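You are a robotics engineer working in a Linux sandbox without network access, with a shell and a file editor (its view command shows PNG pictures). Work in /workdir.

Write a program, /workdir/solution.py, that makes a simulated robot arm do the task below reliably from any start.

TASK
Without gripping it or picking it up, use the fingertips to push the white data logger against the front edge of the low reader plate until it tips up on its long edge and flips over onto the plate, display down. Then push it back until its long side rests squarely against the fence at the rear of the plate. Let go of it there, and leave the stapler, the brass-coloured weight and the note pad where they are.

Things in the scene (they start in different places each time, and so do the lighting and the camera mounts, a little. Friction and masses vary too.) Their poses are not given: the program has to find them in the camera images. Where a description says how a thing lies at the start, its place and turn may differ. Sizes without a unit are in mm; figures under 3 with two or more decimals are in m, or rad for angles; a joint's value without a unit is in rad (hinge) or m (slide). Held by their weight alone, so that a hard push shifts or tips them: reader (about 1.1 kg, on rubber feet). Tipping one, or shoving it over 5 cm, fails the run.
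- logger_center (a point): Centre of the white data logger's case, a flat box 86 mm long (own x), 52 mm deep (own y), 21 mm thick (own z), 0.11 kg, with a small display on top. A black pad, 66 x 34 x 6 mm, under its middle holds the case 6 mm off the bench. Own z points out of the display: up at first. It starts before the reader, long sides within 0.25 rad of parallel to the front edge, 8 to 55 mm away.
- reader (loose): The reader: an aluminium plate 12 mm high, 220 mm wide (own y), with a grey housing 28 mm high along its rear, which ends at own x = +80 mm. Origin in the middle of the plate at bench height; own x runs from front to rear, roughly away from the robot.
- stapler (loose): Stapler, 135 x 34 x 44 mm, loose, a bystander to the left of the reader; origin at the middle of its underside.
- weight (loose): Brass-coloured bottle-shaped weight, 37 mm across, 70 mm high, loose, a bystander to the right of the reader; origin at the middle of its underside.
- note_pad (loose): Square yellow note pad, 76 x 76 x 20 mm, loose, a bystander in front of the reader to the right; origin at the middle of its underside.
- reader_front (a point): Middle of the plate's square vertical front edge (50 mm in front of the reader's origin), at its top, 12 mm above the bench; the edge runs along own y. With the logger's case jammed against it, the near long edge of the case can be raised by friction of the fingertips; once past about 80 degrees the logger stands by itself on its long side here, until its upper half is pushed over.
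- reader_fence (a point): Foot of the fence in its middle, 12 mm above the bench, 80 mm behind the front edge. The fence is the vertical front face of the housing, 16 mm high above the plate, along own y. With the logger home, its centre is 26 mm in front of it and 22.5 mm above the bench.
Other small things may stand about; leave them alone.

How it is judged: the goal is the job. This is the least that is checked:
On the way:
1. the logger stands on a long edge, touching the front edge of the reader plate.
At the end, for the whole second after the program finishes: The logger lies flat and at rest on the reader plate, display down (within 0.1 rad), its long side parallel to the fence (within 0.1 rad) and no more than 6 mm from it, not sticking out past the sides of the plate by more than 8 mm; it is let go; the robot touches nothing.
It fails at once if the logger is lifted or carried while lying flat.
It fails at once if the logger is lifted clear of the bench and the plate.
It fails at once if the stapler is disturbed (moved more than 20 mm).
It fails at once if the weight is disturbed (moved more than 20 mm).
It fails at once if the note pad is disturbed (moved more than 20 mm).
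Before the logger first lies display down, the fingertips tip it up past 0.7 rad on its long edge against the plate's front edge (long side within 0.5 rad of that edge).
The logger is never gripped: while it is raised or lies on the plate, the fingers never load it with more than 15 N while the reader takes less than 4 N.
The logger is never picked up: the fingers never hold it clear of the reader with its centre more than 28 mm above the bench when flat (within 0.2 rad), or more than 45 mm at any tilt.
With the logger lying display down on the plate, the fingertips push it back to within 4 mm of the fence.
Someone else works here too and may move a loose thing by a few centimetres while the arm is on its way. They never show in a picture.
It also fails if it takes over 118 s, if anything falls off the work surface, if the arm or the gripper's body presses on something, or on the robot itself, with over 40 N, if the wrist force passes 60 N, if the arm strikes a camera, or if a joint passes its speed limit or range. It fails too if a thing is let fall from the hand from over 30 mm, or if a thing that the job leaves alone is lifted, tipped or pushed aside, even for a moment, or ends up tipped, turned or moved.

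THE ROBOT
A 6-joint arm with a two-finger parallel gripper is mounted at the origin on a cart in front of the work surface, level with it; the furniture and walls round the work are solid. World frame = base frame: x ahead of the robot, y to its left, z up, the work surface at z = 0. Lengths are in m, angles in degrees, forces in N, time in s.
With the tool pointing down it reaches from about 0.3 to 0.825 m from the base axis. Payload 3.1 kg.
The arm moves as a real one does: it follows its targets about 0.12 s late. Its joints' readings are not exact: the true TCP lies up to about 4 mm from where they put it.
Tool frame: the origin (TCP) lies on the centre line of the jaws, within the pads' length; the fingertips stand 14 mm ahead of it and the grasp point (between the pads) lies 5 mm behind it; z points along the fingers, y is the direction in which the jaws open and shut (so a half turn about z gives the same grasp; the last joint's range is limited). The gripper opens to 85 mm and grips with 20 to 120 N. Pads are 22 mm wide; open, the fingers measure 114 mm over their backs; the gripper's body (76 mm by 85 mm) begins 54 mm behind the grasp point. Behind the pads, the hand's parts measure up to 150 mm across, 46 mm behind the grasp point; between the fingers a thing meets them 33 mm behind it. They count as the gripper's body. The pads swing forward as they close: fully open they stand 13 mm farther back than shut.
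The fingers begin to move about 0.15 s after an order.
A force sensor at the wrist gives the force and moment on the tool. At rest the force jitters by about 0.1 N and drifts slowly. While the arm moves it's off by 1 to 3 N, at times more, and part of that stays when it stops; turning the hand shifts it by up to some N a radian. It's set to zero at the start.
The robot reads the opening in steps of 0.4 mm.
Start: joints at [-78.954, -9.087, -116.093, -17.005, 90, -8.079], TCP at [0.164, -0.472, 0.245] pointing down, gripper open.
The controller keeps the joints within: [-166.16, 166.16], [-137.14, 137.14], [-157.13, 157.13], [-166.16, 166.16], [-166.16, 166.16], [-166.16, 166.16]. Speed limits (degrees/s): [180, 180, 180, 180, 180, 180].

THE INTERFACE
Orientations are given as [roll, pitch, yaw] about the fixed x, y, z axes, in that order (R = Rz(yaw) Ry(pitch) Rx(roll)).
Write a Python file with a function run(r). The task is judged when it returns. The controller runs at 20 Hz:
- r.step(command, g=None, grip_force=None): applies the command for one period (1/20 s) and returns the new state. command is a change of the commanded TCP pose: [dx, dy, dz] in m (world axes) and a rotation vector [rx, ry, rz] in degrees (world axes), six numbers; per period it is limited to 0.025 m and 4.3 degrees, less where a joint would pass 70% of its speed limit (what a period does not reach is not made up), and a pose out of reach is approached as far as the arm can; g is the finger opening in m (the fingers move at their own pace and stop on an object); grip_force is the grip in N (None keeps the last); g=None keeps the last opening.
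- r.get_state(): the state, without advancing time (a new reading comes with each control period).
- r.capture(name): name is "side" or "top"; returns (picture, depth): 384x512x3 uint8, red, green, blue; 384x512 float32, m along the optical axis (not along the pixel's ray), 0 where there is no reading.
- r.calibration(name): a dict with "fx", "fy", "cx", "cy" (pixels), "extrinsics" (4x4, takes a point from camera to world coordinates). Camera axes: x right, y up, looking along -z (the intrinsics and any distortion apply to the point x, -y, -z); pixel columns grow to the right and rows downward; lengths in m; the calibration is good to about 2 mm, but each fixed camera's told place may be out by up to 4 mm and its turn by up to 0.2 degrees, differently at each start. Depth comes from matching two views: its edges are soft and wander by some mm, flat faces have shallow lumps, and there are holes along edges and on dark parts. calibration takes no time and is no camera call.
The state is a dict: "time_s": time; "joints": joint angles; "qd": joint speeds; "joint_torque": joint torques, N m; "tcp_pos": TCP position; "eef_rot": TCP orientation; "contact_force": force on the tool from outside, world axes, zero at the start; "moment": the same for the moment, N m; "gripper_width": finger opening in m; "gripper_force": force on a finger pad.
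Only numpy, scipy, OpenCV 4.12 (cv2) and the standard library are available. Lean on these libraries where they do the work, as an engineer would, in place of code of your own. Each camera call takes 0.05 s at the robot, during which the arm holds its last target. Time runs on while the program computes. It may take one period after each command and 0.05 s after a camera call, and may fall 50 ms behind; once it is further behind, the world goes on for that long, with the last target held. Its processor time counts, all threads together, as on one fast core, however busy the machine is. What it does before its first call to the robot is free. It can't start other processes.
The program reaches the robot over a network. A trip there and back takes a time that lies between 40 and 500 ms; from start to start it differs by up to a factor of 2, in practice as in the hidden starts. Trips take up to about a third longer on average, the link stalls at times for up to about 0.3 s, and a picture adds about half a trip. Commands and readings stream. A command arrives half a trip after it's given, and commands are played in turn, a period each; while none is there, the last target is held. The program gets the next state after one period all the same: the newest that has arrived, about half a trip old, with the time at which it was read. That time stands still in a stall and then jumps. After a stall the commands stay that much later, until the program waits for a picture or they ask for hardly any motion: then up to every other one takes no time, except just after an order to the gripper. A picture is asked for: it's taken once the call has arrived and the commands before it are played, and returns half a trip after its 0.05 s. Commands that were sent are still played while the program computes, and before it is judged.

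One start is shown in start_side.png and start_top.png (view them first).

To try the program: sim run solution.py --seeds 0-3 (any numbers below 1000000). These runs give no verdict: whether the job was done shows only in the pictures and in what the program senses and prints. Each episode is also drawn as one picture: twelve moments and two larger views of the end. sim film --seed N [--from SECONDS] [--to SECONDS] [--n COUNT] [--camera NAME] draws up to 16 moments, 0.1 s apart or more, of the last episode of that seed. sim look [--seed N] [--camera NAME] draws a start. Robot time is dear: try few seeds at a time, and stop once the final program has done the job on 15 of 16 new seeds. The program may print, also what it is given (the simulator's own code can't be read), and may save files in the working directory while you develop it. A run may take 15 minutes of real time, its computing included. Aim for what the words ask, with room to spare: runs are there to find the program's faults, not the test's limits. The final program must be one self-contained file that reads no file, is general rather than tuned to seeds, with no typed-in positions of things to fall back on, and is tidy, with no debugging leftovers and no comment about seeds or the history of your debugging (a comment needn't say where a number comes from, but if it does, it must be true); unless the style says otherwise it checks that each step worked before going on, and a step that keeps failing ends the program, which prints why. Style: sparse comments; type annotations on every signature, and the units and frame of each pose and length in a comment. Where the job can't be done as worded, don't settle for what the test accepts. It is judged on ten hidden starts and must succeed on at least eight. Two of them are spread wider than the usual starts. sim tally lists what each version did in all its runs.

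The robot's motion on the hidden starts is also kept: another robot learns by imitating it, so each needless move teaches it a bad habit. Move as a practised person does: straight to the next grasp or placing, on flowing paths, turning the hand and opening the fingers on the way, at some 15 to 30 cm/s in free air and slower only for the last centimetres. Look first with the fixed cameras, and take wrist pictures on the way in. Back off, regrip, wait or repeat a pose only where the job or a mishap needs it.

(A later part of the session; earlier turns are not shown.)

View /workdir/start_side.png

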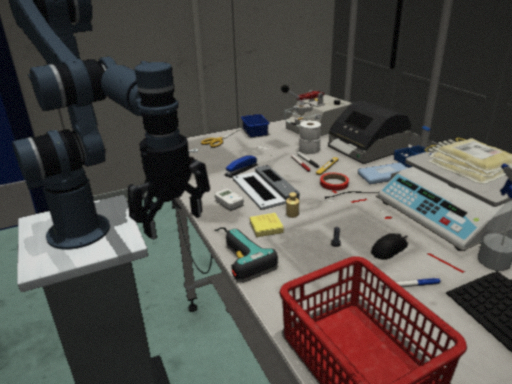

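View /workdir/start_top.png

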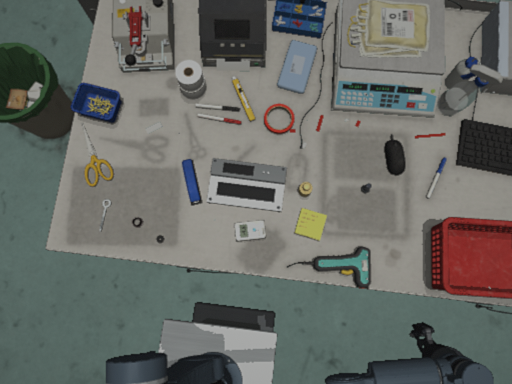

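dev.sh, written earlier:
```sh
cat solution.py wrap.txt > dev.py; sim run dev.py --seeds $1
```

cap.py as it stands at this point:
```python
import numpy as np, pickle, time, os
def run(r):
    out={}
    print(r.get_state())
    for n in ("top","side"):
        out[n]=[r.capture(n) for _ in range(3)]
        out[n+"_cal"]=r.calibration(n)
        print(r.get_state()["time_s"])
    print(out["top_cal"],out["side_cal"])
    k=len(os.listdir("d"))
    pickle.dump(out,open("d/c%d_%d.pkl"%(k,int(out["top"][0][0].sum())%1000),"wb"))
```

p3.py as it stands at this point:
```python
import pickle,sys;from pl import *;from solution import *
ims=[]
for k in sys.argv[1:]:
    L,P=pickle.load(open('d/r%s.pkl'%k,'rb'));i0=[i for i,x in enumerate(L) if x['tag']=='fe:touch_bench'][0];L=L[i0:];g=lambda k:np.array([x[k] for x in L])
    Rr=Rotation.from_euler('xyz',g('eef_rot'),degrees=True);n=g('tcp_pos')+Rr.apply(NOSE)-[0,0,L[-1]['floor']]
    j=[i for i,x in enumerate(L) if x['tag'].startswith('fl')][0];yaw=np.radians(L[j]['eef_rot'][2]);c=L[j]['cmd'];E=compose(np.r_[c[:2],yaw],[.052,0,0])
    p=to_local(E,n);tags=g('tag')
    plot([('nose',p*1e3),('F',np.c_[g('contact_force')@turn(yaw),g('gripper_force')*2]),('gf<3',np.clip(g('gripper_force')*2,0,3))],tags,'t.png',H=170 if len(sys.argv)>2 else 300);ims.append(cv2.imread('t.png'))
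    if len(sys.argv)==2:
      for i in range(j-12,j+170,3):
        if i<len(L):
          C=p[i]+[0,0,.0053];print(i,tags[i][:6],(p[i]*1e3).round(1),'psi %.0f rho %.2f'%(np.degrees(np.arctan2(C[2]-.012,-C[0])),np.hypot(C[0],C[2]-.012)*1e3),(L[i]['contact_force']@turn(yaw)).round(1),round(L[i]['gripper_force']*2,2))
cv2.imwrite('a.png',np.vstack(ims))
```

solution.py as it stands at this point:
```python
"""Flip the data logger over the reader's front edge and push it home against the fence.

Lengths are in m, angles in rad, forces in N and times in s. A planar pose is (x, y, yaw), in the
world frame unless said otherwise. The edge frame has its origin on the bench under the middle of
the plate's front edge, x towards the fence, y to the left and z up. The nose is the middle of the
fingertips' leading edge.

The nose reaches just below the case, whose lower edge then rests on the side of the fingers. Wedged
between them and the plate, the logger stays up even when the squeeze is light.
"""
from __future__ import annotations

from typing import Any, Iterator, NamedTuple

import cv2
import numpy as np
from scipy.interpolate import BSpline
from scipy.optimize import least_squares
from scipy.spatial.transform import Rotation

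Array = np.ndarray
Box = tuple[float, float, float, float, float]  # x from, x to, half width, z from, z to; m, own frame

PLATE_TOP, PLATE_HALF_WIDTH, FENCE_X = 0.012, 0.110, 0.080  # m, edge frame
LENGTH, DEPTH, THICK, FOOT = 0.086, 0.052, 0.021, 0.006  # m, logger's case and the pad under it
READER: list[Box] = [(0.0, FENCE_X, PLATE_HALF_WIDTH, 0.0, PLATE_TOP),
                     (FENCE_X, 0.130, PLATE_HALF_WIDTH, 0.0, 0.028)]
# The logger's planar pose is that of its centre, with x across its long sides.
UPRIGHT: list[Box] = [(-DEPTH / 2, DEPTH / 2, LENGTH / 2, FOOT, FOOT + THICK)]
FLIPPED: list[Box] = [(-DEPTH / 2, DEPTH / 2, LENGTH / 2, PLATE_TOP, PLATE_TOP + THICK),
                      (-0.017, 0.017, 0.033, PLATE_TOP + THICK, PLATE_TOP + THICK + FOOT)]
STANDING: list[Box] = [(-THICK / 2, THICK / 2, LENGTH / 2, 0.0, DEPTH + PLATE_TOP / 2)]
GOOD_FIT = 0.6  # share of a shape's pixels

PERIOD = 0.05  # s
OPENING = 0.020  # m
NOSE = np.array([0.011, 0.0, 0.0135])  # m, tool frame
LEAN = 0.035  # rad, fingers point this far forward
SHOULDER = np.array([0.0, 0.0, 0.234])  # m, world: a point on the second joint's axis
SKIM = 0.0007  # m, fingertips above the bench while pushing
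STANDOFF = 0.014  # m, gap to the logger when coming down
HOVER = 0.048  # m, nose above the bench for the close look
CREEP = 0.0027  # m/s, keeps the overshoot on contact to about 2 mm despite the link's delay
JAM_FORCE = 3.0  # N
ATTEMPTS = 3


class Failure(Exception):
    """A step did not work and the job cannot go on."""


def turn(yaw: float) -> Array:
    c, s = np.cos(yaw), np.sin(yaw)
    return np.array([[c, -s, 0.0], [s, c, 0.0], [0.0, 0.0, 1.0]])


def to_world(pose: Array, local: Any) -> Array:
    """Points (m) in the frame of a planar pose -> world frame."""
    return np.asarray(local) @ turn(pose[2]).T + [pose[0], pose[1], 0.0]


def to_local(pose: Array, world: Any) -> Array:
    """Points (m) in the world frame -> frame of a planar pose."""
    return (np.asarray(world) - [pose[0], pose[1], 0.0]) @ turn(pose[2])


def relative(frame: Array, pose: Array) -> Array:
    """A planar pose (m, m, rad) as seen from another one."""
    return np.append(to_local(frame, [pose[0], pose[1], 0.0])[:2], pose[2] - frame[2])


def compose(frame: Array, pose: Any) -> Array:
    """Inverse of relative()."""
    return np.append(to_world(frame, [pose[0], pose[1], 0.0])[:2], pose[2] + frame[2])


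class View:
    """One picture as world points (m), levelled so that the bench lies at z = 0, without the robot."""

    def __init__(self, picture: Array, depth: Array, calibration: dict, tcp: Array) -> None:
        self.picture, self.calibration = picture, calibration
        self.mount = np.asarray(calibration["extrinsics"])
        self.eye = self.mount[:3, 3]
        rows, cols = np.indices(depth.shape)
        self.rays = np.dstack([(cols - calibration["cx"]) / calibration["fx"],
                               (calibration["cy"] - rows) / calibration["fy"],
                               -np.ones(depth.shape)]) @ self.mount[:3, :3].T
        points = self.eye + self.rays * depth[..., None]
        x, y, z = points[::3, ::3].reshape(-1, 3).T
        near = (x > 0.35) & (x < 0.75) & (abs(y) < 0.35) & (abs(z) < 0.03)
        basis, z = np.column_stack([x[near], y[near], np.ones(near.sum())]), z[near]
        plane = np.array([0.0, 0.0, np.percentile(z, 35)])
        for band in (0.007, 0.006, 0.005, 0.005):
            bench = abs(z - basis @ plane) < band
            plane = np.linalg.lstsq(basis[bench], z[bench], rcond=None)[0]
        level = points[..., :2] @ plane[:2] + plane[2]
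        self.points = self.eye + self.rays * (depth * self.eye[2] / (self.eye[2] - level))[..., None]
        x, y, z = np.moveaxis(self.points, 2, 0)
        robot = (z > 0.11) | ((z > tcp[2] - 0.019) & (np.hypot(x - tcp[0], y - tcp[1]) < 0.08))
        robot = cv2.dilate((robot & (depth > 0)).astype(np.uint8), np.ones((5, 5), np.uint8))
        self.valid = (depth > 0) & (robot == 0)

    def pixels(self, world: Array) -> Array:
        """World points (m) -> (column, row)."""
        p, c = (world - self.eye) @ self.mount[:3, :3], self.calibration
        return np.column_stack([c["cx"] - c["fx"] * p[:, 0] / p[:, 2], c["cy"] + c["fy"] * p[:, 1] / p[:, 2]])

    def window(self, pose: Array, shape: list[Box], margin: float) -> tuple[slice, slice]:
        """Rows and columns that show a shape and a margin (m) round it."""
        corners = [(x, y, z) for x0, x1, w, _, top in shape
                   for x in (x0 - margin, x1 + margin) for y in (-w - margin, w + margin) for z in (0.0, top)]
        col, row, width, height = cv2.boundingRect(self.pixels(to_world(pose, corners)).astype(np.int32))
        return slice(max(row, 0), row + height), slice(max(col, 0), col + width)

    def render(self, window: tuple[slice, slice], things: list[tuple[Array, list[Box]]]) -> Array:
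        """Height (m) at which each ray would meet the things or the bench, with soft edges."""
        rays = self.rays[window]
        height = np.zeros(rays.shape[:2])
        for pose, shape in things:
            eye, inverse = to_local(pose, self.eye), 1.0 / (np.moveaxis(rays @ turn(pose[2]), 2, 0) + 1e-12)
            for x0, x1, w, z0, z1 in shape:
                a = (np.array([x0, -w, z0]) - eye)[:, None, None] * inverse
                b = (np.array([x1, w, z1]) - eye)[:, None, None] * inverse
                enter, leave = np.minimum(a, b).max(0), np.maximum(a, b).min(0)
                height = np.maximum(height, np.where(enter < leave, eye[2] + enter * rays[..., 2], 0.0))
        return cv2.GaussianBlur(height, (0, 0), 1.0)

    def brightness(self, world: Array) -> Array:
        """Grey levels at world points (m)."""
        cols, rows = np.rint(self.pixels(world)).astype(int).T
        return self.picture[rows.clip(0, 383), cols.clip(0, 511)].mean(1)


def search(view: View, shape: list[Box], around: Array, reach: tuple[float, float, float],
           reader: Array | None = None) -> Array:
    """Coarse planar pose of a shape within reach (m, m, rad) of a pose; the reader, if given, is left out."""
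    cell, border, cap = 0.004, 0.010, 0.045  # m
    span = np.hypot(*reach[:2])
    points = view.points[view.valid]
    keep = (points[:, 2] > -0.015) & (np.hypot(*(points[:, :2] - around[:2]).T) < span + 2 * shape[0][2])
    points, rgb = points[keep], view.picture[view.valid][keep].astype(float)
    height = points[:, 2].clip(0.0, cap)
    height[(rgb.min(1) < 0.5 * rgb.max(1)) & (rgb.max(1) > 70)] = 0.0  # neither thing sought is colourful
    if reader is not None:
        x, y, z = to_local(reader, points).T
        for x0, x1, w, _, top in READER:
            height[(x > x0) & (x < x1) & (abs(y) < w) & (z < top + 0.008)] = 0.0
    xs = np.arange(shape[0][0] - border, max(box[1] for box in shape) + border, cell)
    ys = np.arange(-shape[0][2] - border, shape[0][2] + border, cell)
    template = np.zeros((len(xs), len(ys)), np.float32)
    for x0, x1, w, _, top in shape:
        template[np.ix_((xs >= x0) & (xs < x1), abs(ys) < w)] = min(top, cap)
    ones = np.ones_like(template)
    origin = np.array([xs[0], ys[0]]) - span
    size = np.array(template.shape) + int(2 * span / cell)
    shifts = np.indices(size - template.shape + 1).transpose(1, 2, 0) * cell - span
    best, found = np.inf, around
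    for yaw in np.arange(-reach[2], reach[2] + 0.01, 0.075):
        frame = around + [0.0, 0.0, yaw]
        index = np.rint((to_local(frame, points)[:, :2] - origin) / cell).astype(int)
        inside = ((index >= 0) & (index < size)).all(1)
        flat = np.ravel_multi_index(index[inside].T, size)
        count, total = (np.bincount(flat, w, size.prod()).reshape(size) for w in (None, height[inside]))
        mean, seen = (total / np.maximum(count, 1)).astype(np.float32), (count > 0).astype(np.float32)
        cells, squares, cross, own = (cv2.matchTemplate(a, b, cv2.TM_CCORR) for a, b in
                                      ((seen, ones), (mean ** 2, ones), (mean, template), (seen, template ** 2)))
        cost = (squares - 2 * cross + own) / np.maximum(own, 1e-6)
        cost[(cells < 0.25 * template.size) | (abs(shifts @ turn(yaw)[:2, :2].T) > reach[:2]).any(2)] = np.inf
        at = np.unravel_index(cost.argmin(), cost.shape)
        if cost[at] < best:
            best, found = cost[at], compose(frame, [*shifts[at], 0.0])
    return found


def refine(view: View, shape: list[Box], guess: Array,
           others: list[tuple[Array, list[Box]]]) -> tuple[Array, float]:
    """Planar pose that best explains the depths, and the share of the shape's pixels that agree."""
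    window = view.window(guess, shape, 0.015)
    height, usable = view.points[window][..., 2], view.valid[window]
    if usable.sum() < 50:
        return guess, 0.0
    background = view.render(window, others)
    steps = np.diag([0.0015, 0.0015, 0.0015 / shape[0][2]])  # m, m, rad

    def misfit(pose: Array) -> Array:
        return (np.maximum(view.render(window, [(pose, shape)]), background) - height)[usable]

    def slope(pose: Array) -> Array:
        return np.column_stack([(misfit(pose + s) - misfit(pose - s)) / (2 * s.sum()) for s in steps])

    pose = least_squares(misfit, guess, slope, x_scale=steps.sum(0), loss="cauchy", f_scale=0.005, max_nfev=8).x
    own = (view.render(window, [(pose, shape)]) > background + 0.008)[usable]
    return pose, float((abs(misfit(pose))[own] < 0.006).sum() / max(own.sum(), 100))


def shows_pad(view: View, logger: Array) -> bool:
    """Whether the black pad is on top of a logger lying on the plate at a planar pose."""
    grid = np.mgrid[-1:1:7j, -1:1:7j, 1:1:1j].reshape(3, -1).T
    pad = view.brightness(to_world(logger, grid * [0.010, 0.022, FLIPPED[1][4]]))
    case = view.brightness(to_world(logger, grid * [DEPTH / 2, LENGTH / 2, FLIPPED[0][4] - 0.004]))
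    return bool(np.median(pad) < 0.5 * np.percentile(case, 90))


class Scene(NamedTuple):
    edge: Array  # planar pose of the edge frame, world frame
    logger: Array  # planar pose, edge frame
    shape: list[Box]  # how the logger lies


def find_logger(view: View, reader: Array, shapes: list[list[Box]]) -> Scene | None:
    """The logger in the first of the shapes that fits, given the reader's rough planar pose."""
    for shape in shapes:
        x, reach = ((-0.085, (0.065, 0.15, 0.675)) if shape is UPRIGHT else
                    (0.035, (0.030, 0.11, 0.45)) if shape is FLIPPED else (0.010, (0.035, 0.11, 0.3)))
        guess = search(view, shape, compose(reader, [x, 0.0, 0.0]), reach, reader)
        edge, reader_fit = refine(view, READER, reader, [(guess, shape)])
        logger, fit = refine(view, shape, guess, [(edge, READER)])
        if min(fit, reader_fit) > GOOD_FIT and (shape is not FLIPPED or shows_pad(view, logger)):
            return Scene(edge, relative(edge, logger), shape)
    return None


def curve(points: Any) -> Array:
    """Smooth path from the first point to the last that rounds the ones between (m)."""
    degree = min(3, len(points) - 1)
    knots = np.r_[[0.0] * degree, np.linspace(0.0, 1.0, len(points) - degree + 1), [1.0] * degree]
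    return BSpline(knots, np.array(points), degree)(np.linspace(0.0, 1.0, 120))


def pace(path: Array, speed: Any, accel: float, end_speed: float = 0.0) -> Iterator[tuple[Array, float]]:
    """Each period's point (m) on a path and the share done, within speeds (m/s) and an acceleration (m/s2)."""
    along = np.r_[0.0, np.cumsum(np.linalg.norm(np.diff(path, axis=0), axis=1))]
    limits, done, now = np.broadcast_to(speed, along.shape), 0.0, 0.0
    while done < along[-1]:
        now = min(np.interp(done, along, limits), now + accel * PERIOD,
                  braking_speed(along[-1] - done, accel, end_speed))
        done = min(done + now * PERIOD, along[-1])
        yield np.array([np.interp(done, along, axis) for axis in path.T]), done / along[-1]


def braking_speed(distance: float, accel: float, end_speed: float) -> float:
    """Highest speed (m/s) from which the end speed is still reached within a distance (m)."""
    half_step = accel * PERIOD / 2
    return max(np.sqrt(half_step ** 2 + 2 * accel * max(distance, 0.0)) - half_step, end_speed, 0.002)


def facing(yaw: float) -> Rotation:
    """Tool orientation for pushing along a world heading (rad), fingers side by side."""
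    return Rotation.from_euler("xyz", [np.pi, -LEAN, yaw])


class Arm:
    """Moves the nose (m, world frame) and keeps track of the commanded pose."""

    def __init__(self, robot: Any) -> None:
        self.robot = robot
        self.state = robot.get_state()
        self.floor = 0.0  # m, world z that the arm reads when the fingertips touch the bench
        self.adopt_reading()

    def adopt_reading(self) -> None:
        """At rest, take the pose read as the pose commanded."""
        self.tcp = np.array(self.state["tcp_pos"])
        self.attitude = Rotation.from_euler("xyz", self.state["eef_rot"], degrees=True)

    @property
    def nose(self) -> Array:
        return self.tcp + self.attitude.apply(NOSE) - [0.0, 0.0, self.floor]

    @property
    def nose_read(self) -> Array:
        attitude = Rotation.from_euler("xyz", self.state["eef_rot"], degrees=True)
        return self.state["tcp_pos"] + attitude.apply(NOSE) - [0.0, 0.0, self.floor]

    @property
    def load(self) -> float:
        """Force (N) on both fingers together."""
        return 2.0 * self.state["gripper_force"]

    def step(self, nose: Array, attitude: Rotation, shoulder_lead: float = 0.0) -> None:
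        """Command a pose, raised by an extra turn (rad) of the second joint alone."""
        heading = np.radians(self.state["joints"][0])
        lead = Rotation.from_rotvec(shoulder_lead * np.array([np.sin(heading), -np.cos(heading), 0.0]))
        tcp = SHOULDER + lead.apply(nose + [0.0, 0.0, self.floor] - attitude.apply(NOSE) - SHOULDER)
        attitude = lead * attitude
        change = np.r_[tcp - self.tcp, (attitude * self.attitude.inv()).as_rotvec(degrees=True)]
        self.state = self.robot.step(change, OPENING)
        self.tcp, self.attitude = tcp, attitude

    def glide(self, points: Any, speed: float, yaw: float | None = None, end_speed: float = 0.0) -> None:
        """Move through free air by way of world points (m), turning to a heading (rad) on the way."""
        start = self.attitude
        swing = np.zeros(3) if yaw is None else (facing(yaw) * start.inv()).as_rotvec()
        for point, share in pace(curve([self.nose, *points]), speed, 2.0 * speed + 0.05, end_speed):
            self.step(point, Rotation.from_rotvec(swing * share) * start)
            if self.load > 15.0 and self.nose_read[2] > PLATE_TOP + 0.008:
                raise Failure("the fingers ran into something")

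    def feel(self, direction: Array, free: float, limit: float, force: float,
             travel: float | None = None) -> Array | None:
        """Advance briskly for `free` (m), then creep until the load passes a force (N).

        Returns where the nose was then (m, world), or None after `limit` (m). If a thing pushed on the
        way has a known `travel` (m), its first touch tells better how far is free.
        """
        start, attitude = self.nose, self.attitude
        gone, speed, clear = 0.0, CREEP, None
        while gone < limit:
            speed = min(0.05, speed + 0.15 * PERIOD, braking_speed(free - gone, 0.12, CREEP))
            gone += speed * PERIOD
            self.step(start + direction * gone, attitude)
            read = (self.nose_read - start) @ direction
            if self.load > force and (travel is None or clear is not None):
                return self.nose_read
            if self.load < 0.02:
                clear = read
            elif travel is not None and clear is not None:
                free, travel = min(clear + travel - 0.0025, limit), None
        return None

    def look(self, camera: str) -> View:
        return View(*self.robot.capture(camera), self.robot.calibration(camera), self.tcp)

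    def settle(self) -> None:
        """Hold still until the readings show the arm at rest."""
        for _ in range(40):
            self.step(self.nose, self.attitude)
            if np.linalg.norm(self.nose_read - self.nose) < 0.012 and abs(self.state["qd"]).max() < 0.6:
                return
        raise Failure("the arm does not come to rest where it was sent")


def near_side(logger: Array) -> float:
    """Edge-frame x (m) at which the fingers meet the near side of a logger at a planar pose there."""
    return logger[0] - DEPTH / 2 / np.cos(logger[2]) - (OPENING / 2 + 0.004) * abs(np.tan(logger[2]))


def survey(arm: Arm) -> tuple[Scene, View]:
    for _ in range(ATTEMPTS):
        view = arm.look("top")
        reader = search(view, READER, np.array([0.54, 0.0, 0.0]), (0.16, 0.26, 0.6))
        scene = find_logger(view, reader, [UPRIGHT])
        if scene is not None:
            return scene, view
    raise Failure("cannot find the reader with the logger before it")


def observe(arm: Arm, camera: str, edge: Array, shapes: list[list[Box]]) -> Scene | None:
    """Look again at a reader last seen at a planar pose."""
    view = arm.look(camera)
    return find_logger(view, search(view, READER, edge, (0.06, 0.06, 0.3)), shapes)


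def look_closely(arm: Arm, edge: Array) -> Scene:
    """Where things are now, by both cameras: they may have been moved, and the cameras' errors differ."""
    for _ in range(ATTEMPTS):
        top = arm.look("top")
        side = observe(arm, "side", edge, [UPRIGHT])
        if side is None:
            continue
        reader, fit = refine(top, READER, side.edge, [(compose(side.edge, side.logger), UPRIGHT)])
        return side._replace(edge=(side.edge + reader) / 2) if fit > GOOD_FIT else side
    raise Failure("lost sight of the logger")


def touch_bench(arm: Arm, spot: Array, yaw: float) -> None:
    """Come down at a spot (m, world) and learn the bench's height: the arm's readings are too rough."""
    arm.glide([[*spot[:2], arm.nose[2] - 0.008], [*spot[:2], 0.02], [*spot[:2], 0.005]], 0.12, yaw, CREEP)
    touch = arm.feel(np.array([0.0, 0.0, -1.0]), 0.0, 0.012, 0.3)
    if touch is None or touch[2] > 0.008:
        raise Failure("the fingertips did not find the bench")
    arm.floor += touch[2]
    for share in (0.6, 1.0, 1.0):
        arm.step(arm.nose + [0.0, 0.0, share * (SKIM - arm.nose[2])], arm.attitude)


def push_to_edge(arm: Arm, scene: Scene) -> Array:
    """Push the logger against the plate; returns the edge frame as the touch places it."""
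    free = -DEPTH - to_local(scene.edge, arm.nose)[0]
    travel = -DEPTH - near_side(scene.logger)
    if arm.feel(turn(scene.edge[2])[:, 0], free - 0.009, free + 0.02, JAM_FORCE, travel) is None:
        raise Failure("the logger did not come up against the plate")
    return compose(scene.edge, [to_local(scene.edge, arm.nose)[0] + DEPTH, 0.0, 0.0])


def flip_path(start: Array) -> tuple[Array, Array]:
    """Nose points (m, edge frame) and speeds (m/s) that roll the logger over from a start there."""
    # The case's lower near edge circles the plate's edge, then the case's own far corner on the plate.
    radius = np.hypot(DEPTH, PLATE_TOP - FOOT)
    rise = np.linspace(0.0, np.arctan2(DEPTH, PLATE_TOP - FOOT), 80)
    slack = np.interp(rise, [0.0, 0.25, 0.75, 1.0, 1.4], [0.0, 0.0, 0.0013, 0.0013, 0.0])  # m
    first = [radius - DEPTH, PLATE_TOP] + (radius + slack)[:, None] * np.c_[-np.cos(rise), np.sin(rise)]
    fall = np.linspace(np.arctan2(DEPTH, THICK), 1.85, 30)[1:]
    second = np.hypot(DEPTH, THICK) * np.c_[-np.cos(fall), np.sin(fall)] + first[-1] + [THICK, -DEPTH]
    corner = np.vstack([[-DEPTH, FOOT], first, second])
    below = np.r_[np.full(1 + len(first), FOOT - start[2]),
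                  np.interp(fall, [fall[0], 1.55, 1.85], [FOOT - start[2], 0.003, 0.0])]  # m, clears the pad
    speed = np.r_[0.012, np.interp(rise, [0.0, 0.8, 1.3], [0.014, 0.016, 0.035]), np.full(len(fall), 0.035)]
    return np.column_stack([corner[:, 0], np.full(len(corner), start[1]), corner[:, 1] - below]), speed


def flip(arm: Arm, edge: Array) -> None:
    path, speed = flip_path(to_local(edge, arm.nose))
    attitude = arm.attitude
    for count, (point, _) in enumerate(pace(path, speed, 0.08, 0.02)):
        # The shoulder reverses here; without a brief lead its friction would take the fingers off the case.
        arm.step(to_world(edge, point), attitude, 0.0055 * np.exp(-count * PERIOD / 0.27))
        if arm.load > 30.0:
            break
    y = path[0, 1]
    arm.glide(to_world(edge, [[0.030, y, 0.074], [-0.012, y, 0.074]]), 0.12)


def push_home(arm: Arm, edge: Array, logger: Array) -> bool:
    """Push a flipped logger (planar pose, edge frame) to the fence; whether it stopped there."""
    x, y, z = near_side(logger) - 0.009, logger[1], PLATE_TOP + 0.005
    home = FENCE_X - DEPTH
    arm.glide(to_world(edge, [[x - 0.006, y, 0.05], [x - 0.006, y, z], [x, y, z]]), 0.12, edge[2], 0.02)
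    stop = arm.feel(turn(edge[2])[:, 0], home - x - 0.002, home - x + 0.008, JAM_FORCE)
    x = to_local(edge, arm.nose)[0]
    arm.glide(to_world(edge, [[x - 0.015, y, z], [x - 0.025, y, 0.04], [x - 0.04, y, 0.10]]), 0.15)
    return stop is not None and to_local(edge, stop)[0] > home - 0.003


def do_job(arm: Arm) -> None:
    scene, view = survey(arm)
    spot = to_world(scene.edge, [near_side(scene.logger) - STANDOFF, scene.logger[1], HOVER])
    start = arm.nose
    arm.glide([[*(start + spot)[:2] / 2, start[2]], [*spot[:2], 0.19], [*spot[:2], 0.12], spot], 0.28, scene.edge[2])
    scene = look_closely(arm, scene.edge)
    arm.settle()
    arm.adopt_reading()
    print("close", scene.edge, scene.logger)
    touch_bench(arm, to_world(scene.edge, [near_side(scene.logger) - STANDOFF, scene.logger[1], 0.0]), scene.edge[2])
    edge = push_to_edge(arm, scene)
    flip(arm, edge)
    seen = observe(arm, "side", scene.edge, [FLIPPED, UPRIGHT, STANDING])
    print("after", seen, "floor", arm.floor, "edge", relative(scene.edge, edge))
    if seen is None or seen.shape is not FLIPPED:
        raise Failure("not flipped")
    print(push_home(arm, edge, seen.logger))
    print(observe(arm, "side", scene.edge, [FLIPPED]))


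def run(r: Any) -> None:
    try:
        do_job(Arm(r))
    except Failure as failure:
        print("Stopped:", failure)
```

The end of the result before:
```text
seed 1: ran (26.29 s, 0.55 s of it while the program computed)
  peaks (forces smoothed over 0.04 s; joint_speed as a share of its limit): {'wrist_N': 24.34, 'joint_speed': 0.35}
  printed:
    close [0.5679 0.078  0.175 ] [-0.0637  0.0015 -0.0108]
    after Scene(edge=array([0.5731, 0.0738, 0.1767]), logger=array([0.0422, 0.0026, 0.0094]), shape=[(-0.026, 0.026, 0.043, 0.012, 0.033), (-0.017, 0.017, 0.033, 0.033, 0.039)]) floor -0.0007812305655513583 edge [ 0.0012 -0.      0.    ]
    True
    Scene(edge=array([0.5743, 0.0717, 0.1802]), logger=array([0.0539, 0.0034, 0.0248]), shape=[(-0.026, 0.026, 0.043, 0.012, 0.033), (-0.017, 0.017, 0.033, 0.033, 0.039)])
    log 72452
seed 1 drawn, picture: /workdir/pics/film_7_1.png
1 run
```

```bash
cd /workdir; python3 p3.py 72452
```

View /workdir/a.png

```text
118 fe:pus [-55.3   0.    0.7] psi -6 rho 55.62 [-0.3  0.6 -0.5] 0.51
121 fe:pus [-54.8   0.1   0.7] psi -6 rho 55.14 [-0.1  0.5 -0.4] 0.5
124 fe:pus [-54.4   0.1   0.7] psi -6 rho 54.76 [-0.4  0.7 -0.1] 0.52
127 fe:pus [-54.1  -0.    0.7] psi -6 rho 54.47 [-2.2  0.4  1.4] 2.45
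130 fl:do_ [-54.   -0.1   0.6] psi -6 rho 54.35 [-5.1  0.3  3.5] 4.98
133 fl:do_ [-53.8  -0.2   0.5] psi -7 rho 54.19 [-8.5  0.6  6.6] 8.59
136 fl:do_ [-53.8  -0.2   0.3] psi -7 rho 54.18 [-9.8  0.3  7.1] 9.84
139 fl:do_ [-53.8  -0.1   0.1] psi -7 rho 54.17 [-12.8   0.7   9.5] 12.69
142 fl:do_ [-53.4  -0.1   0.1] psi -7 rho 53.77 [-10.8   0.6   7. ] 10.86
145 fl:do_ [-53.4  -0.   -0.2] psi -7 rho 53.88 [-6.1  0.6  4.4] 6.16
148 fl:do_ [-53.6   0.    0.6] psi -7 rho 53.92 [-2.   0.6 -1.1] 2.45
151 fl:do_ [-53.5   0.    3. ] psi -4 rho 53.67 [-6.3  0.8 -0.8] 6.54
154 fl:do_ [-53.5   0.    5.2] psi -2 rho 53.52 [-7.1  1.2 -0.7] 7.36
157 fl:do_ [-53.5  -0.    7.4] psi 1 rho 53.49 [-6.2  0.9 -0.5] 6.68
160 fl:do_ [-53.4  -0.    9. ] psi 2 rho 53.46 [-5.4  1.   0.1] 5.72
163 fl:do_ [-53.1   0.1  11.7] psi 5 rho 53.34 [-6.1  0.6  0.1] 6.39
166 fl:do_ [-52.8   0.1  13.6] psi 7 rho 53.25 [-6.3  0.9  0.1] 6.46
169 fl:do_ [-52.4   0.   15.8] psi 10 rho 53.15 [-6.6  0.5  0.8] 6.77
172 fl:do_ [-51.9   0.   18. ] psi 12 rho 53.07 [-6.8  0.3  1.4] 6.89
175 fl:do_ [-51.2   0.1  20.2] psi 15 rho 52.99 [-6.7  0.1  1.7] 6.79
178 fl:do_ [-50.6   0.1  22.1] psi 17 rho 52.90 [-6.6  0.3  1.7] 6.62
181 fl:do_ [-49.8   0.   24.3] psi 19 rho 52.85 [-6.2  1.   1.6] 6.3
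184 fl:do_ [-48.9   0.   26.6] psi 22 rho 52.77 [-5.6  0.3  2.5] 5.84
187 fl:do_ [-48.1   0.   28.4] psi 24 rho 52.72 [-5.4  0.8  2. ] 5.33
190 fl:do_ [-46.    0.   32.3] psi 29 rho 52.64 [-3.4  0.9  1.1] 3.59
193 fl:do_ [-44.5   0.   34.9] psi 32 rho 52.68 [-1.5  0.9  0.9] 1.73
196 fl:do_ [-43.3   0.1  36.9] psi 35 rho 52.82 [-0.8  0.4 -0.6] 0.53
199 fl:do_ [-42.3   0.1  38.6] psi 37 rho 52.97 [-0.5  0.9 -0.2] 0.34
202 fl:do_ [-42.1   0.1  39. ] psi 37 rho 53.01 [-0.2  1.  -0.4] 0.34
205 fl:do_ [-40.8   0.1  40.9] psi 40 rho 53.19 [ 0.   0.7 -0.2] 0.32
208 fl:do_ [-38.4   0.1  43.8] psi 44 rho 53.37 [-0.   0.7 -0.1] 0.28
211 fl:do_ [-36.1   0.1  46. ] psi 47 rho 53.40 [-0.   0.9 -0.6] 0.25
214 fl:do_ [-34.5   0.1  47.5] psi 50 rho 53.39 [-0.1  0.6  0.4] 0.24
217 fl:do_ [-32.5   0.1  49. ] psi 52 rho 53.39 [-0.2  0.6 -0.5] 0.21
220 fl:do_ [-29.8   0.1  51.2] psi 56 rho 53.52 [ 0.   0.5 -0.7] 0.18
223 fl:do_ [-25.4   0.1  54.7] psi 62 rho 54.31 [-0.1  0.6 -0.4] 0.12
226 fl:do_ [-23.1  -0.   56.7] psi 65 rho 55.03 [ 0.5  0.9 -0.2] 0.12
229 fl:do_ [-19.1  -0.   58.4] psi 70 rho 55.09 [-1.5  1.   2.7] 2.96
232 fl:do_ [-12.3  -0.   60.3] psi 77 rho 55.02 [-0.7  1.2  7.8] 6.35
235 fl:do_ [-8.  -0.  61.1] psi 82 rho 54.98 [0.6 0.6 2. ] 0.55
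238 fl:do_ [-5.   0.2 59.3] psi 85 rho 52.87 [0.1 1.1 0.2] 0.3
241 fl:do_ [ 0.6  0.2 61.4] psi 91 rho 54.74 [ 0.4  1.1 -0.1] 0.14
244 fl:do_ [ 5.6  0.2 63.1] psi 96 rho 56.73 [-0.2  1.1  0.2] 0.09
247 fl:do_ [11.   0.1 64.5] psi 101 rho 58.81 [0.3 1.1 0.2] 0.03
250 gl:fli [16.7  0.  65.4] psi 106 rho 61.06 [-0.3  1.3  0.4] 0.0
253 gl:fli [21.4  0.  66. ] psi 110 rho 63.01 [0.3 0.3 0. ] 0.0
256 gl:fli [25.8  0.  66.1] psi 114 rho 64.80 [ 0.2  0.8 -0.2] 0.0
259 gl:fli [29.3  0.  65.9] psi 116 rho 66.06 [0.  0.5 0.1] 0.0
262 gl:fli [30.   0.1 65.8] psi 117 rho 66.27 [0.4 0.6 0.1] 0.0
265 gl:pus [-12.   -0.1  74. ] psi 80 rho 68.32 [ 0.3  0.7 -0.1] 0.0
268 gl:pus [-12.   -0.1  74. ] psi 80 rho 68.33 [ 0.2  0.7 -0.1] 0.0
271 gl:pus [-12.   -0.1  73.9] psi 80 rho 68.32 [0.3 0.7 0. ] 0.0
274 gl:pus [-11.7  -0.2  74.3] psi 80 rho 68.63 [-0.1  0.4 -0.2] 0.0
277 gl:pus [-10.8  -0.3  72. ] psi 81 rho 66.19 [0.3 0.7 0.5] 0.0
280 gl:pus [-10.3  -0.4  64. ] psi 80 rho 58.19 [-0.5  0.8 -0.9] 0.0
283 fe:pus [-4.1 -1.  50.8] psi 85 rho 44.25 [-0.3  0.8  0.1] 0.0
286 fe:pus [-0.4 -0.7 32.2] psi 89 rho 25.49 [-0.2  1.1 -0.8] 0.0
289 fe:pus [ 2.9 -0.2 21.1] psi 101 rho 14.69 [0.5 0.8 0.1] 0.0
292 fe:pus [ 6.1  0.5 17.3] psi 120 rho 12.25 [0.4 0.8 0.3] 0.0
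295 fe:pus [ 8.9  0.8 17.5] psi 129 rho 14.04 [-0.   0.8 -0.2] 0.0
298 fe:pus [12.   0.8 18.3] psi 136 rho 16.65 [ 0.3  0.4 -0. ] 0.0
```

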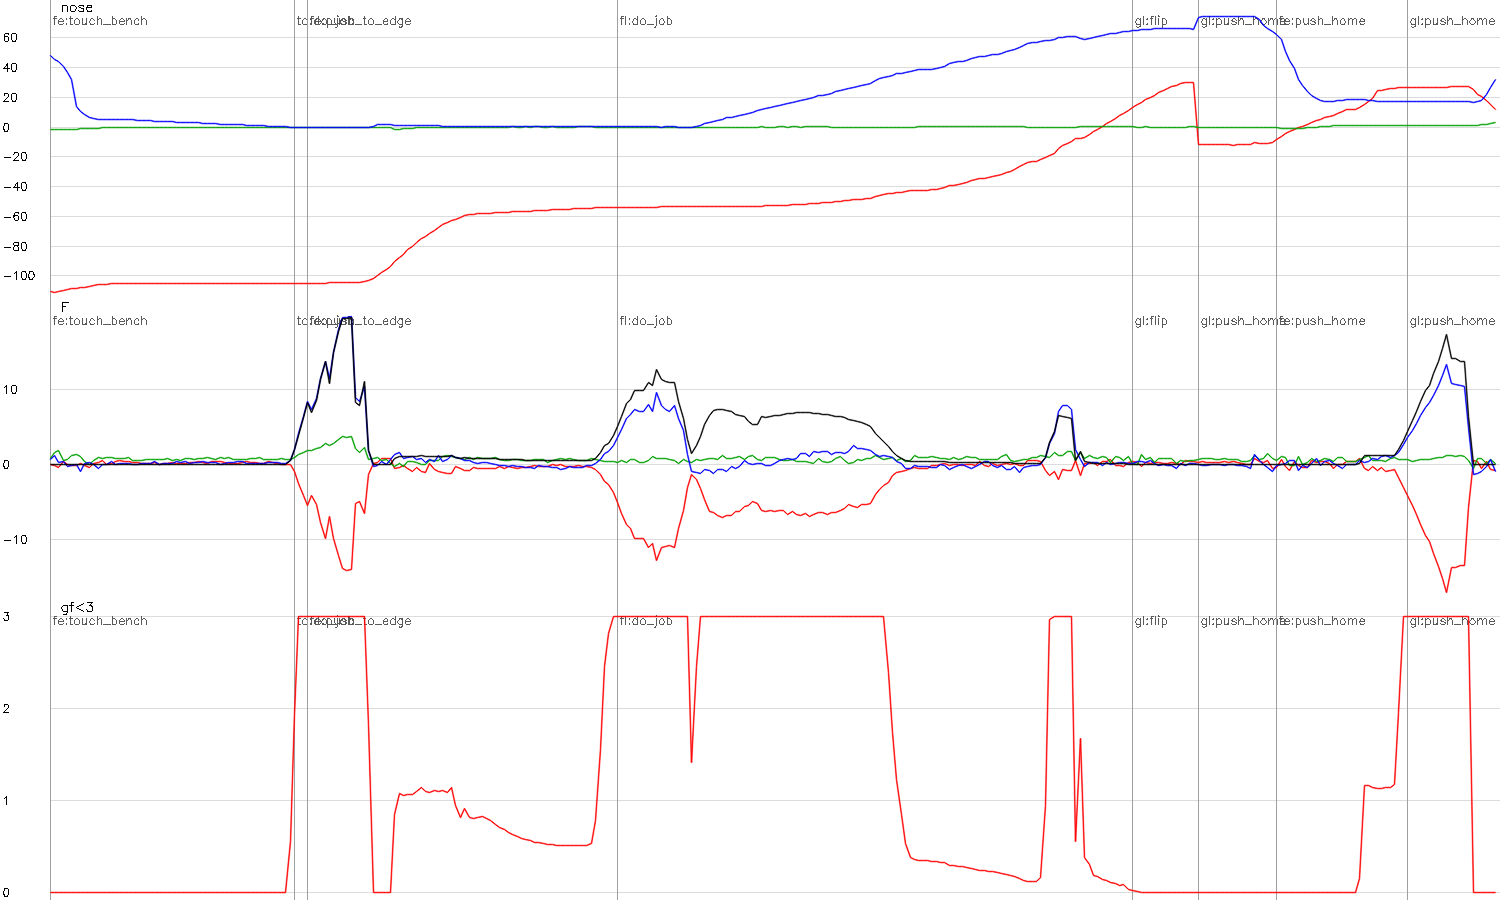

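```bash
cd /workdir; python3 - <<'E'
s=open('solution.py').read()
s=s[:s.index("def near_side(")]
s=s.replace("""            if self.load > 15.0 and self.nose_read[2] > PLATE_TOP + 0.008:
                raise Failure("the fingers ran into something")
""","")
s=s.replace("CREEP = 0.0027  # m/s, keeps the overshoot on contact to about 2 mm despite the link's delay","CREEP = 0.0022  # m/s, keeps the overshoot on contact under 2 mm despite the link's delay")
s=s.replace("""SKIM =""","""SHOULDER_LEAD, LEAD_DECAY = 0.0068, 0.27  # rad, s: offsets the shoulder's friction when it reverses
# Room the hand takes, from the nose with x along the push.
HAND: list[Box] = [(-0.025, 0.003, 0.028, 0.0, 0.030), (-0.034, 0.008, 0.050, 0.030, 0.050),
                   (-0.034, 0.008, 0.075, 0.050, 0.070), (-0.055, 0.028, 0.075, 0.070, 0.200)]
SKIM =""")
s=s.replace("ATTEMPTS = 3","OVERLOAD = 28.0  # N\nATTEMPTS = 3")
s=s.replace('''    def look(self, camera''','''    def roll(self, path: Array, speed: Any) -> bool:
        """Follow world points (m) in contact, at given speeds (m/s); False if the load got too high."""
        attitude, last, lifting, lead = self.attitude, path[0], False, 0.0
        for point, _ in pace(path, speed, 0.08, 0.02):
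            heading, shoulder, elbow = np.radians(self.state["joints"][:3])
            forearm = turn(heading) @ [np.sin(shoulder - elbow), 0.0, np.cos(shoulder - elbow)]
            lead *= np.exp(-PERIOD / LEAD_DECAY)
            if ((point - last) @ forearm < 0.0) != lifting:
                lifting = not lifting
                lead += SHOULDER_LEAD if lifting else -SHOULDER_LEAD
            self.step(point, attitude, lead)
            last = point
            if self.load > OVERLOAD and self.nose_read[2] > PLATE_TOP:
                return False
        return True

    def look(self, camera''')
s+='''class Eyes:
    """Keeps track of the reader and the logger with the fixed cameras."""

    def __init__(self, arm: Arm) -> None:
        self.arm = arm
        self.offset = np.zeros(3)  # m, m, rad: added to the side camera's world poses
        for _ in range(ATTEMPTS):
            top = arm.look("top")
            reader = search(top, READER, np.array([0.54, 0.0, 0.0]), (0.16, 0.26, 0.6))
            scene = find_logger(top, reader, [UPRIGHT])
            if scene is not None:
                break
        else:
            raise Failure("cannot find the reader with the logger before it")
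        side, fit = refine(arm.look("side"), READER, scene.edge, [(compose(scene.edge, scene.logger), UPRIGHT)])
        # The two cameras' mounting errors are independent, so their mean is better than either.
        if fit > GOOD_FIT:
            self.offset[:2] = (scene.edge - side)[:2] / 2
        self.first = self.scene = scene._replace(edge=scene.edge - self.offset)
        points = top.points[top.valid] - self.offset
        points = points[(points[:, 2] > 0.012) & (np.hypot(*(points[:, :2] - scene.edge[:2]).T) < 0.35)]
        for pose, shape in ((self.scene.edge, READER), (compose(self.scene.edge, scene.logger), UPRIGHT)):
            x, y, _ = to_local(pose, points).T
            points = points[(x < shape[0][0] - 0.009) | (x > shape[-1][1] + 0.009) | (abs(y) > shape[0][2] + 0.009)]
        self.clutter = points  # m, world

    def update(self, shapes: list[list[Box]]) -> Scene:
        """Look from the side, where the arm hides least."""
        for _ in range(ATTEMPTS):
            view = self.arm.look("side")
            reader = search(view, READER, self.scene.edge - self.offset, (0.06, 0.06, 0.375))
            scene = find_logger(view, reader, shapes)
            if scene is not None:
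                edge = scene.edge + self.offset
                moved = relative(self.first.edge, edge)
                if np.hypot(*moved[:2]) < 0.006 and abs(moved[2]) < 0.04:
                    edge[2] = (edge[2] + self.first.edge[2]) / 2
                self.scene = scene._replace(edge=edge)
                return self.scene
        raise Failure("the logger is out of sight or lies in a way the fingers cannot mend")

    def has_room(self, nose: Array, yaw: float) -> bool:
        """Whether the hand can come down to a world point (m) at a heading (rad) without touching clutter."""
        x, y, z = to_local(np.array([nose[0], nose[1], yaw]), self.clutter).T
        return sum(((x > x0) & (x < x1) & (abs(y) < w) & (z > nose[2] + z0)).sum() for x0, x1, w, z0, _ in HAND) < 4


def near_side(logger: Array) -> float:
    """Edge-frame x (m) at which the fingers meet the near side of a logger at a planar pose there."""
    return logger[0] - DEPTH / 2 / np.cos(logger[2]) - (OPENING / 2 + 0.004) * abs(np.tan(logger[2]))


def landing_spot(eyes: Eyes) -> Array:
    """A free world point (m) on the bench from which to push the logger."""
    edge, logger, _ = eyes.scene
    for aside in (0.0, -0.010, 0.010):
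        for gap in (STANDOFF, 0.009):
            x = near_side(logger) - gap - aside * np.tan(logger[2])
            spot = to_world(edge, [x, logger[1] + aside, 0.0])
            if eyes.has_room(spot, edge[2]):
                return spot
    raise Failure("no room for the fingers in front of the logger")


def approach(arm: Arm, eyes: Eyes) -> None:
    """Cross the bench above the clutter and stop over the landing spot."""
    x, y, _ = landing_spot(eyes)
    halfway = (arm.nose + [x, y, 0.20]) / 2
    arm.glide([halfway, [x, y, 0.17], [x, y, 0.11], [x, y, HOVER]], 0.28, eyes.scene.edge[2])


def shift_inwards(arm: Arm, eyes: Eyes) -> bool:
    """Push the logger by its end if it would overhang the plate; whether it was pushed."""
    edge, logger, _ = eyes.scene
    excess = abs(logger[1]) + LENGTH / 2 - PLATE_HALF_WIDTH
    if excess < 0.001:
        return False
    pose, side = compose(edge, logger), np.sign(logger[1])
    touch = LENGTH / 2 + OPENING / 2 + 0.014  # m from its centre, where a finger's back meets the logger
    start, end = (to_world(pose, [NOSE[0], side * y, 0.012]) for y in (touch + 0.009, touch - excess - 0.012))
    if not eyes.has_room(start, pose[2]):
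        if excess < 0.007:
            return False
        raise Failure("the logger lies beside the plate and there is no room to push it in")
    up = np.array([0.0, 0.0, 0.05])
    arm.glide([arm.nose + up / 3, start + up * 1.4, start + up, start + up / 2, start], 0.15, pose[2])
    arm.glide([end], 0.04)
    back = end + (start - end) / 3
    arm.glide([back, back + up, back + up * 1.2, to_world(pose, [-DEPTH, side * -excess, 0.074])], 0.15, edge[2])
    return True


def touch_bench(arm: Arm, spot: Array, yaw: float) -> None:
    """Come down at a world point (m) and learn the bench's height, which the arm reads too roughly."""
    x, y, _ = spot
    arm.glide([[x, y, arm.nose[2] - 0.008], [x, y, 0.02], [x, y, 0.004]], 0.12, yaw, CREEP)
    touch = arm.feel(np.array([0.0, 0.0, -1.0]), 0.0, 0.012, 0.3)
    if touch is None or touch[2] > 0.008:
        raise Failure("the fingertips did not find the bench")
    arm.floor += touch[2]
    for share in (0.6, 1.0, 1.0):
        arm.step(arm.nose + [0.0, 0.0, share * (SKIM - arm.nose[2])], arm.attitude)


def push_to_edge(arm: Arm, scene: Scene) -> Array:
    """Push the logger against the plate; returns the edge frame's planar pose as the touch places it."""
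    free = -DEPTH - to_local(scene.edge, arm.nose)[0]
    travel = -DEPTH - near_side(scene.logger)
    jam = arm.feel(turn(scene.edge[2])[:, 0], free - 0.008, free + 0.025, JAM_FORCE, travel)
    if jam is None:
        raise Failure("the logger did not come up against the plate")
    return compose(scene.edge, [to_local(scene.edge, jam)[0] + DEPTH, 0.0, 0.0])


def rising_arc(start: Array) -> tuple[Array, Array]:
    """Nose points (m, edge frame) and speeds (m/s) that stand the logger up from a jam at start."""
    # The case's lower near edge circles the plate's edge. Midway the squeeze is eased; later the
    # nose gains on that circle so that it stays well behind the case.
    radius, overlap = np.hypot(DEPTH, PLATE_TOP - FOOT), FOOT - start[2]
    rise = np.linspace(0.0, np.arctan2(DEPTH, PLATE_TOP - FOOT), 80)
    reach = radius + np.interp(rise, [0.25, 0.7, 0.95, 1.3], [0.0, 0.0006, 0.0003, -0.001])
    points = np.column_stack([start[0] + radius - reach * np.cos(rise), np.full(len(rise), start[1]),
                              PLATE_TOP - overlap + reach * np.sin(rise)])
    return np.vstack([start, points]), np.r_[0.012, np.interp(rise, [0.0, 0.8, 1.3], [0.014, 0.018, 0.035])]


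def toppling_arc(back: float, y: float) -> Array:
    """Nose points (m, edge frame) that push over a logger standing on the plate with its back at an x."""
    angle = np.linspace(np.arctan2(DEPTH, THICK), 1.80, 30)[2:]
    radius = np.hypot(DEPTH, THICK)
    overlap = np.interp(angle, [1.19, 1.55, 1.80], [0.006, 0.003, 0.0005])  # m, shrinks to clear the black pad
    return np.column_stack([back + THICK - radius * np.cos(angle), np.full(len(angle), y),
                            PLATE_TOP + radius * np.sin(angle) - overlap])


def roll_over(arm: Arm, edge: Array, path: Array, speed: Any) -> None:
    """Follow edge-frame points (m) at speeds (m/s), then draw back to where the next push begins."""
    finished = arm.roll(to_world(edge, path), speed)
    x, y, z = to_local(edge, arm.nose)
    away = [x + 0.004, y, 0.074] if finished else [x - 0.02, y, z + 0.03]
    arm.glide(to_world(edge, [away, [-0.012, y, 0.076]]), 0.15)


def flip(arm: Arm, edge: Array) -> None:
    rising, speed = rising_arc(to_local(edge, arm.nose))
    toppling = toppling_arc(rising[-1, 0], rising[-1, 1])
    roll_over(arm, edge, np.vstack([rising, toppling]), np.r_[speed, np.full(len(toppling), speed[-1])])


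def topple(arm: Arm, edge: Array, logger: Array) -> None:
    """Push over a logger left standing at a planar pose in the edge frame."""
    path = toppling_arc(logger[0] - THICK / 2, logger[1])
    start = path[0] - [0.016, 0.0, 0.001]
    arm.glide(to_world(edge, [start + [-0.008, 0.0, 0.018], start - [0.008, 0.0, 0.0], start]), 0.1)
    roll_over(arm, edge, np.vstack([start, path]), 0.03)


def push_home(arm: Arm, edge: Array, logger: Array) -> bool:
    """Push a flipped logger (planar pose, edge frame) to the fence and let go; whether it stopped there."""
    x, y, z = near_side(logger) - 0.008, logger[1], PLATE_TOP + 0.005
    home = FENCE_X - DEPTH
    arm.glide(to_world(edge, [[x - 0.006, y, 0.05], [x - 0.006, y, z], [x, y, z]]), 0.15, edge[2], 0.03)
    stop = arm.feel(turn(edge[2])[:, 0], home - x - 0.001, home - x + 0.012, JAM_FORCE, speed=0.03)
    x = to_local(edge, arm.nose)[0]
    arm.glide(to_world(edge, [[x - 0.015, y, z + 0.002], [x - 0.025, y, 0.04], [x - 0.04, y, 0.10]]), 0.15)
    return stop is not None and to_local(edge, stop)[0] > home - 0.003


def turn_over(arm: Arm, eyes: Eyes) -> Array:
    """Get the logger display down onto the plate; returns the edge frame's planar pose."""
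    edge = eyes.scene.edge
    for _ in range(ATTEMPTS + 1):
        scene = eyes.scene
        if scene.shape is STANDING:
            topple(arm, edge, scene.logger)
        elif not shift_inwards(arm, eyes):
            touch_bench(arm, landing_spot(eyes), scene.edge[2])
            edge = push_to_edge(arm, scene)
            flip(arm, edge)
        if eyes.update([FLIPPED, UPRIGHT, STANDING]).shape is FLIPPED:
            return edge
    raise Failure("the logger would not flip over")


def seat(arm: Arm, eyes: Eyes, edge: Array) -> None:
    for _ in range(ATTEMPTS):
        stopped = push_home(arm, edge, eyes.scene.logger)
        x, y, yaw = eyes.update([FLIPPED]).logger
        if abs(y) + LENGTH / 2 > PLATE_HALF_WIDTH + 0.008:
            raise Failure("the logger sticks out past the side of the plate")
        if stopped and FENCE_X - DEPTH / 2 - x < 0.005 and abs(yaw) < 0.09:
            return
    raise Failure("the logger would not rest against the fence")


def run(r: Any) -> None:
    try:
        arm = Arm(r)
        eyes = Eyes(arm)
        approach(arm, eyes)
        eyes.update([UPRIGHT])  # someone may have moved things meanwhile
        arm.settle()
        arm.adopt_reading()
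        seat(arm, eyes, turn_over(arm, eyes))
    except Failure as failure:
        print("Stopped:", failure)
    else:
        print("Done: the logger lies display down against the fence.")
'''
s=s.replace("travel: float | None = None) -> Array | None:","travel: float | None = None, speed: float = 0.0) -> Array | None:").replace("gone, speed, clear = 0.0, CREEP, None","gone, clear = 0.0, None")
s=s.replace('"""Advance briskly for `free` (m), then creep until the load passes a force (N).','"""Advance briskly for `free` (m), from a speed (m/s), then creep until the load passes a force (N).')
s=s.replace("""end_speed: float = 0.0) -> Iterator""","""end_speed: float = 0.0) -> Iterator""")
open('solution.py','w').write(s)
w=open('wrap.txt').read()
w=w.replace("def run(r):","""_up=Eyes.update
def _u(s,sh):
    old=s.scene;n=_up(s,sh);print('t%.1f'%s.arm.state['time_s'],'UFS'[[UPRIGHT,FLIPPED,STANDING].index(n.shape)],'edge',n.edge,'moved',relative(old.edge,n.edge)*1e3,'logger',n.logger*1e3,'was',old.logger*1e3);return n
Eyes.update=_u
_pe=push_to_edge
def push_to_edge(a,s):
    e=_pe(a,s);print('floor %.1f touch-cam %.1f'%(a.floor*1e3,relative(s.edge,e)[0]*1e3));return e
_ph=push_home
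def push_home(a,e,l):
    o=_ph(a,e,l);print('home',o);return o
def run(r):""")
open('wrap.txt','w').write(w)
E
sed -i "s/x\['tag'\].startswith('fl')/x['tag'].startswith('ro')/" p3.py; sh dev.sh 0-3
```

```text
seed 0: ran (28.02 s, 0.57 s of it while the program computed)
  peaks (forces smoothed over 0.04 s; joint_speed as a share of its limit): {'wrist_N': 19.17, 'joint_speed': 0.33}
  printed:
    t4.7 U edge [ 0.5369  0.0607 -0.1912] moved [-0.6159 -1.8202  8.9776] logger [-51.5853  44.3012 158.5267] was [-52.4516  38.81    80.5742]
    floor -0.8 touch-cam -1.3
    t20.3 F edge [ 0.5375  0.0639 -0.1946] moved [ 0.0091  3.2325 -3.3431] logger [ 41.3912  36.1359 -18.1924] was [-51.5853  44.3012 158.5267]
    home True
    t25.3 F edge [ 0.5375  0.0616 -0.1878] moved [ 0.4202 -2.2085  6.7369] logger [54.7824 36.8235  6.4431] was [ 41.3912  36.1359 -18.1924]
    Done: the logger lies display down against the fence.
    log 70202
seed 1: ran (27.18 s, 0.57 s of it while the program computed)
  peaks (forces smoothed over 0.04 s; joint_speed as a share of its limit): {'wrist_N': 22.96, 'joint_speed': 0.34}
  printed:
    t4.4 U edge [0.5672 0.078  0.1744] moved [-1.7831 -0.2997  2.1897] logger [-63.1614   1.9779 -16.467 ] was [-65.2814  -2.5322 -64.9848]
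    floor -0.8 touch-cam -0.3
    t20.1 F edge [0.5659 0.0781 0.1784] moved [-1.2599  0.3404  3.9316] logger [43.1257  1.8766 31.0001] was [-63.1614   1.9779 -16.467 ]
    home True
    t24.7 F edge [0.5672 0.0768 0.1697] moved [ 1.079  -1.4746 -8.6761] logger [55.2933  4.6012  2.34  ] was [43.1257  1.8766 31.0001]
    Done: the logger lies display down against the fence.
    log 72452
seed 2: ran (24.17 s, 0.53 s of it while the program computed)
  peaks (forces smoothed over 0.04 s; joint_speed as a share of its limit): {'wrist_N': 18.44, 'joint_speed': 0.32}
  printed:
    t4.1 U edge [ 0.5787  0.0379 -0.1704] moved [ 0.0446 -4.4477 -3.5099] logger [ -59.4016   25.3637 -183.7648] was [ -58.9361   22.6545 -230.3957]
    floor -0.9 touch-cam -4.2
    t17.8 F edge [ 0.5784  0.0411 -0.1691] moved [-0.8192  3.1194  1.3069] logger [ 40.9117  26.8431 -13.4136] was [ -59.4016   25.3637 -183.7648]
    home True
    t22.0 F edge [ 0.5779  0.0371 -0.1644] moved [ 0.1425 -3.9983  4.721 ] logger [ 53.8323  28.0501 -17.3139] was [ 40.9117  26.8431 -13.4136]
    Done: the logger lies display down against the fence.
    log 56970
seed 3: ran (25.43 s, 0.62 s of it while the program computed)
  peaks (forces smoothed over 0.04 s; joint_speed as a share of its limit): {'wrist_N': 27.1, 'joint_speed': 0.38}
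  printed:
    t3.8 U edge [ 0.5228 -0.0846  0.0206] moved [  0.9931  -0.2501 -13.6344] logger [ -70.9415   -1.4494 -105.2816] was [ -68.6524   -1.6635 -172.7593]
    floor -0.5 touch-cam -1.7
    t18.9 F edge [ 0.522  -0.082   0.0237] moved [-0.7083  2.5973  3.1385] logger [43.1338  2.7377 78.5643] was [ -70.9415   -1.4494 -105.2816]
    home True
    t23.1 F edge [ 0.5239 -0.0825  0.0249] moved [ 1.8741 -0.5383  1.2018] logger [54.4959  3.0574 53.9587] was [43.1338  2.7377 78.5643]
    Done: the logger lies display down against the fence.
    log 72454
seed 0 drawn, picture: /workdir/pics/film_11_0.png
seed 1 drawn, picture: /workdir/pics/film_11_1.png
seed 2 drawn, picture: /workdir/pics/film_11_2.png
seed 3 drawn, picture: /workdir/pics/film_11_3.png
4 run
```

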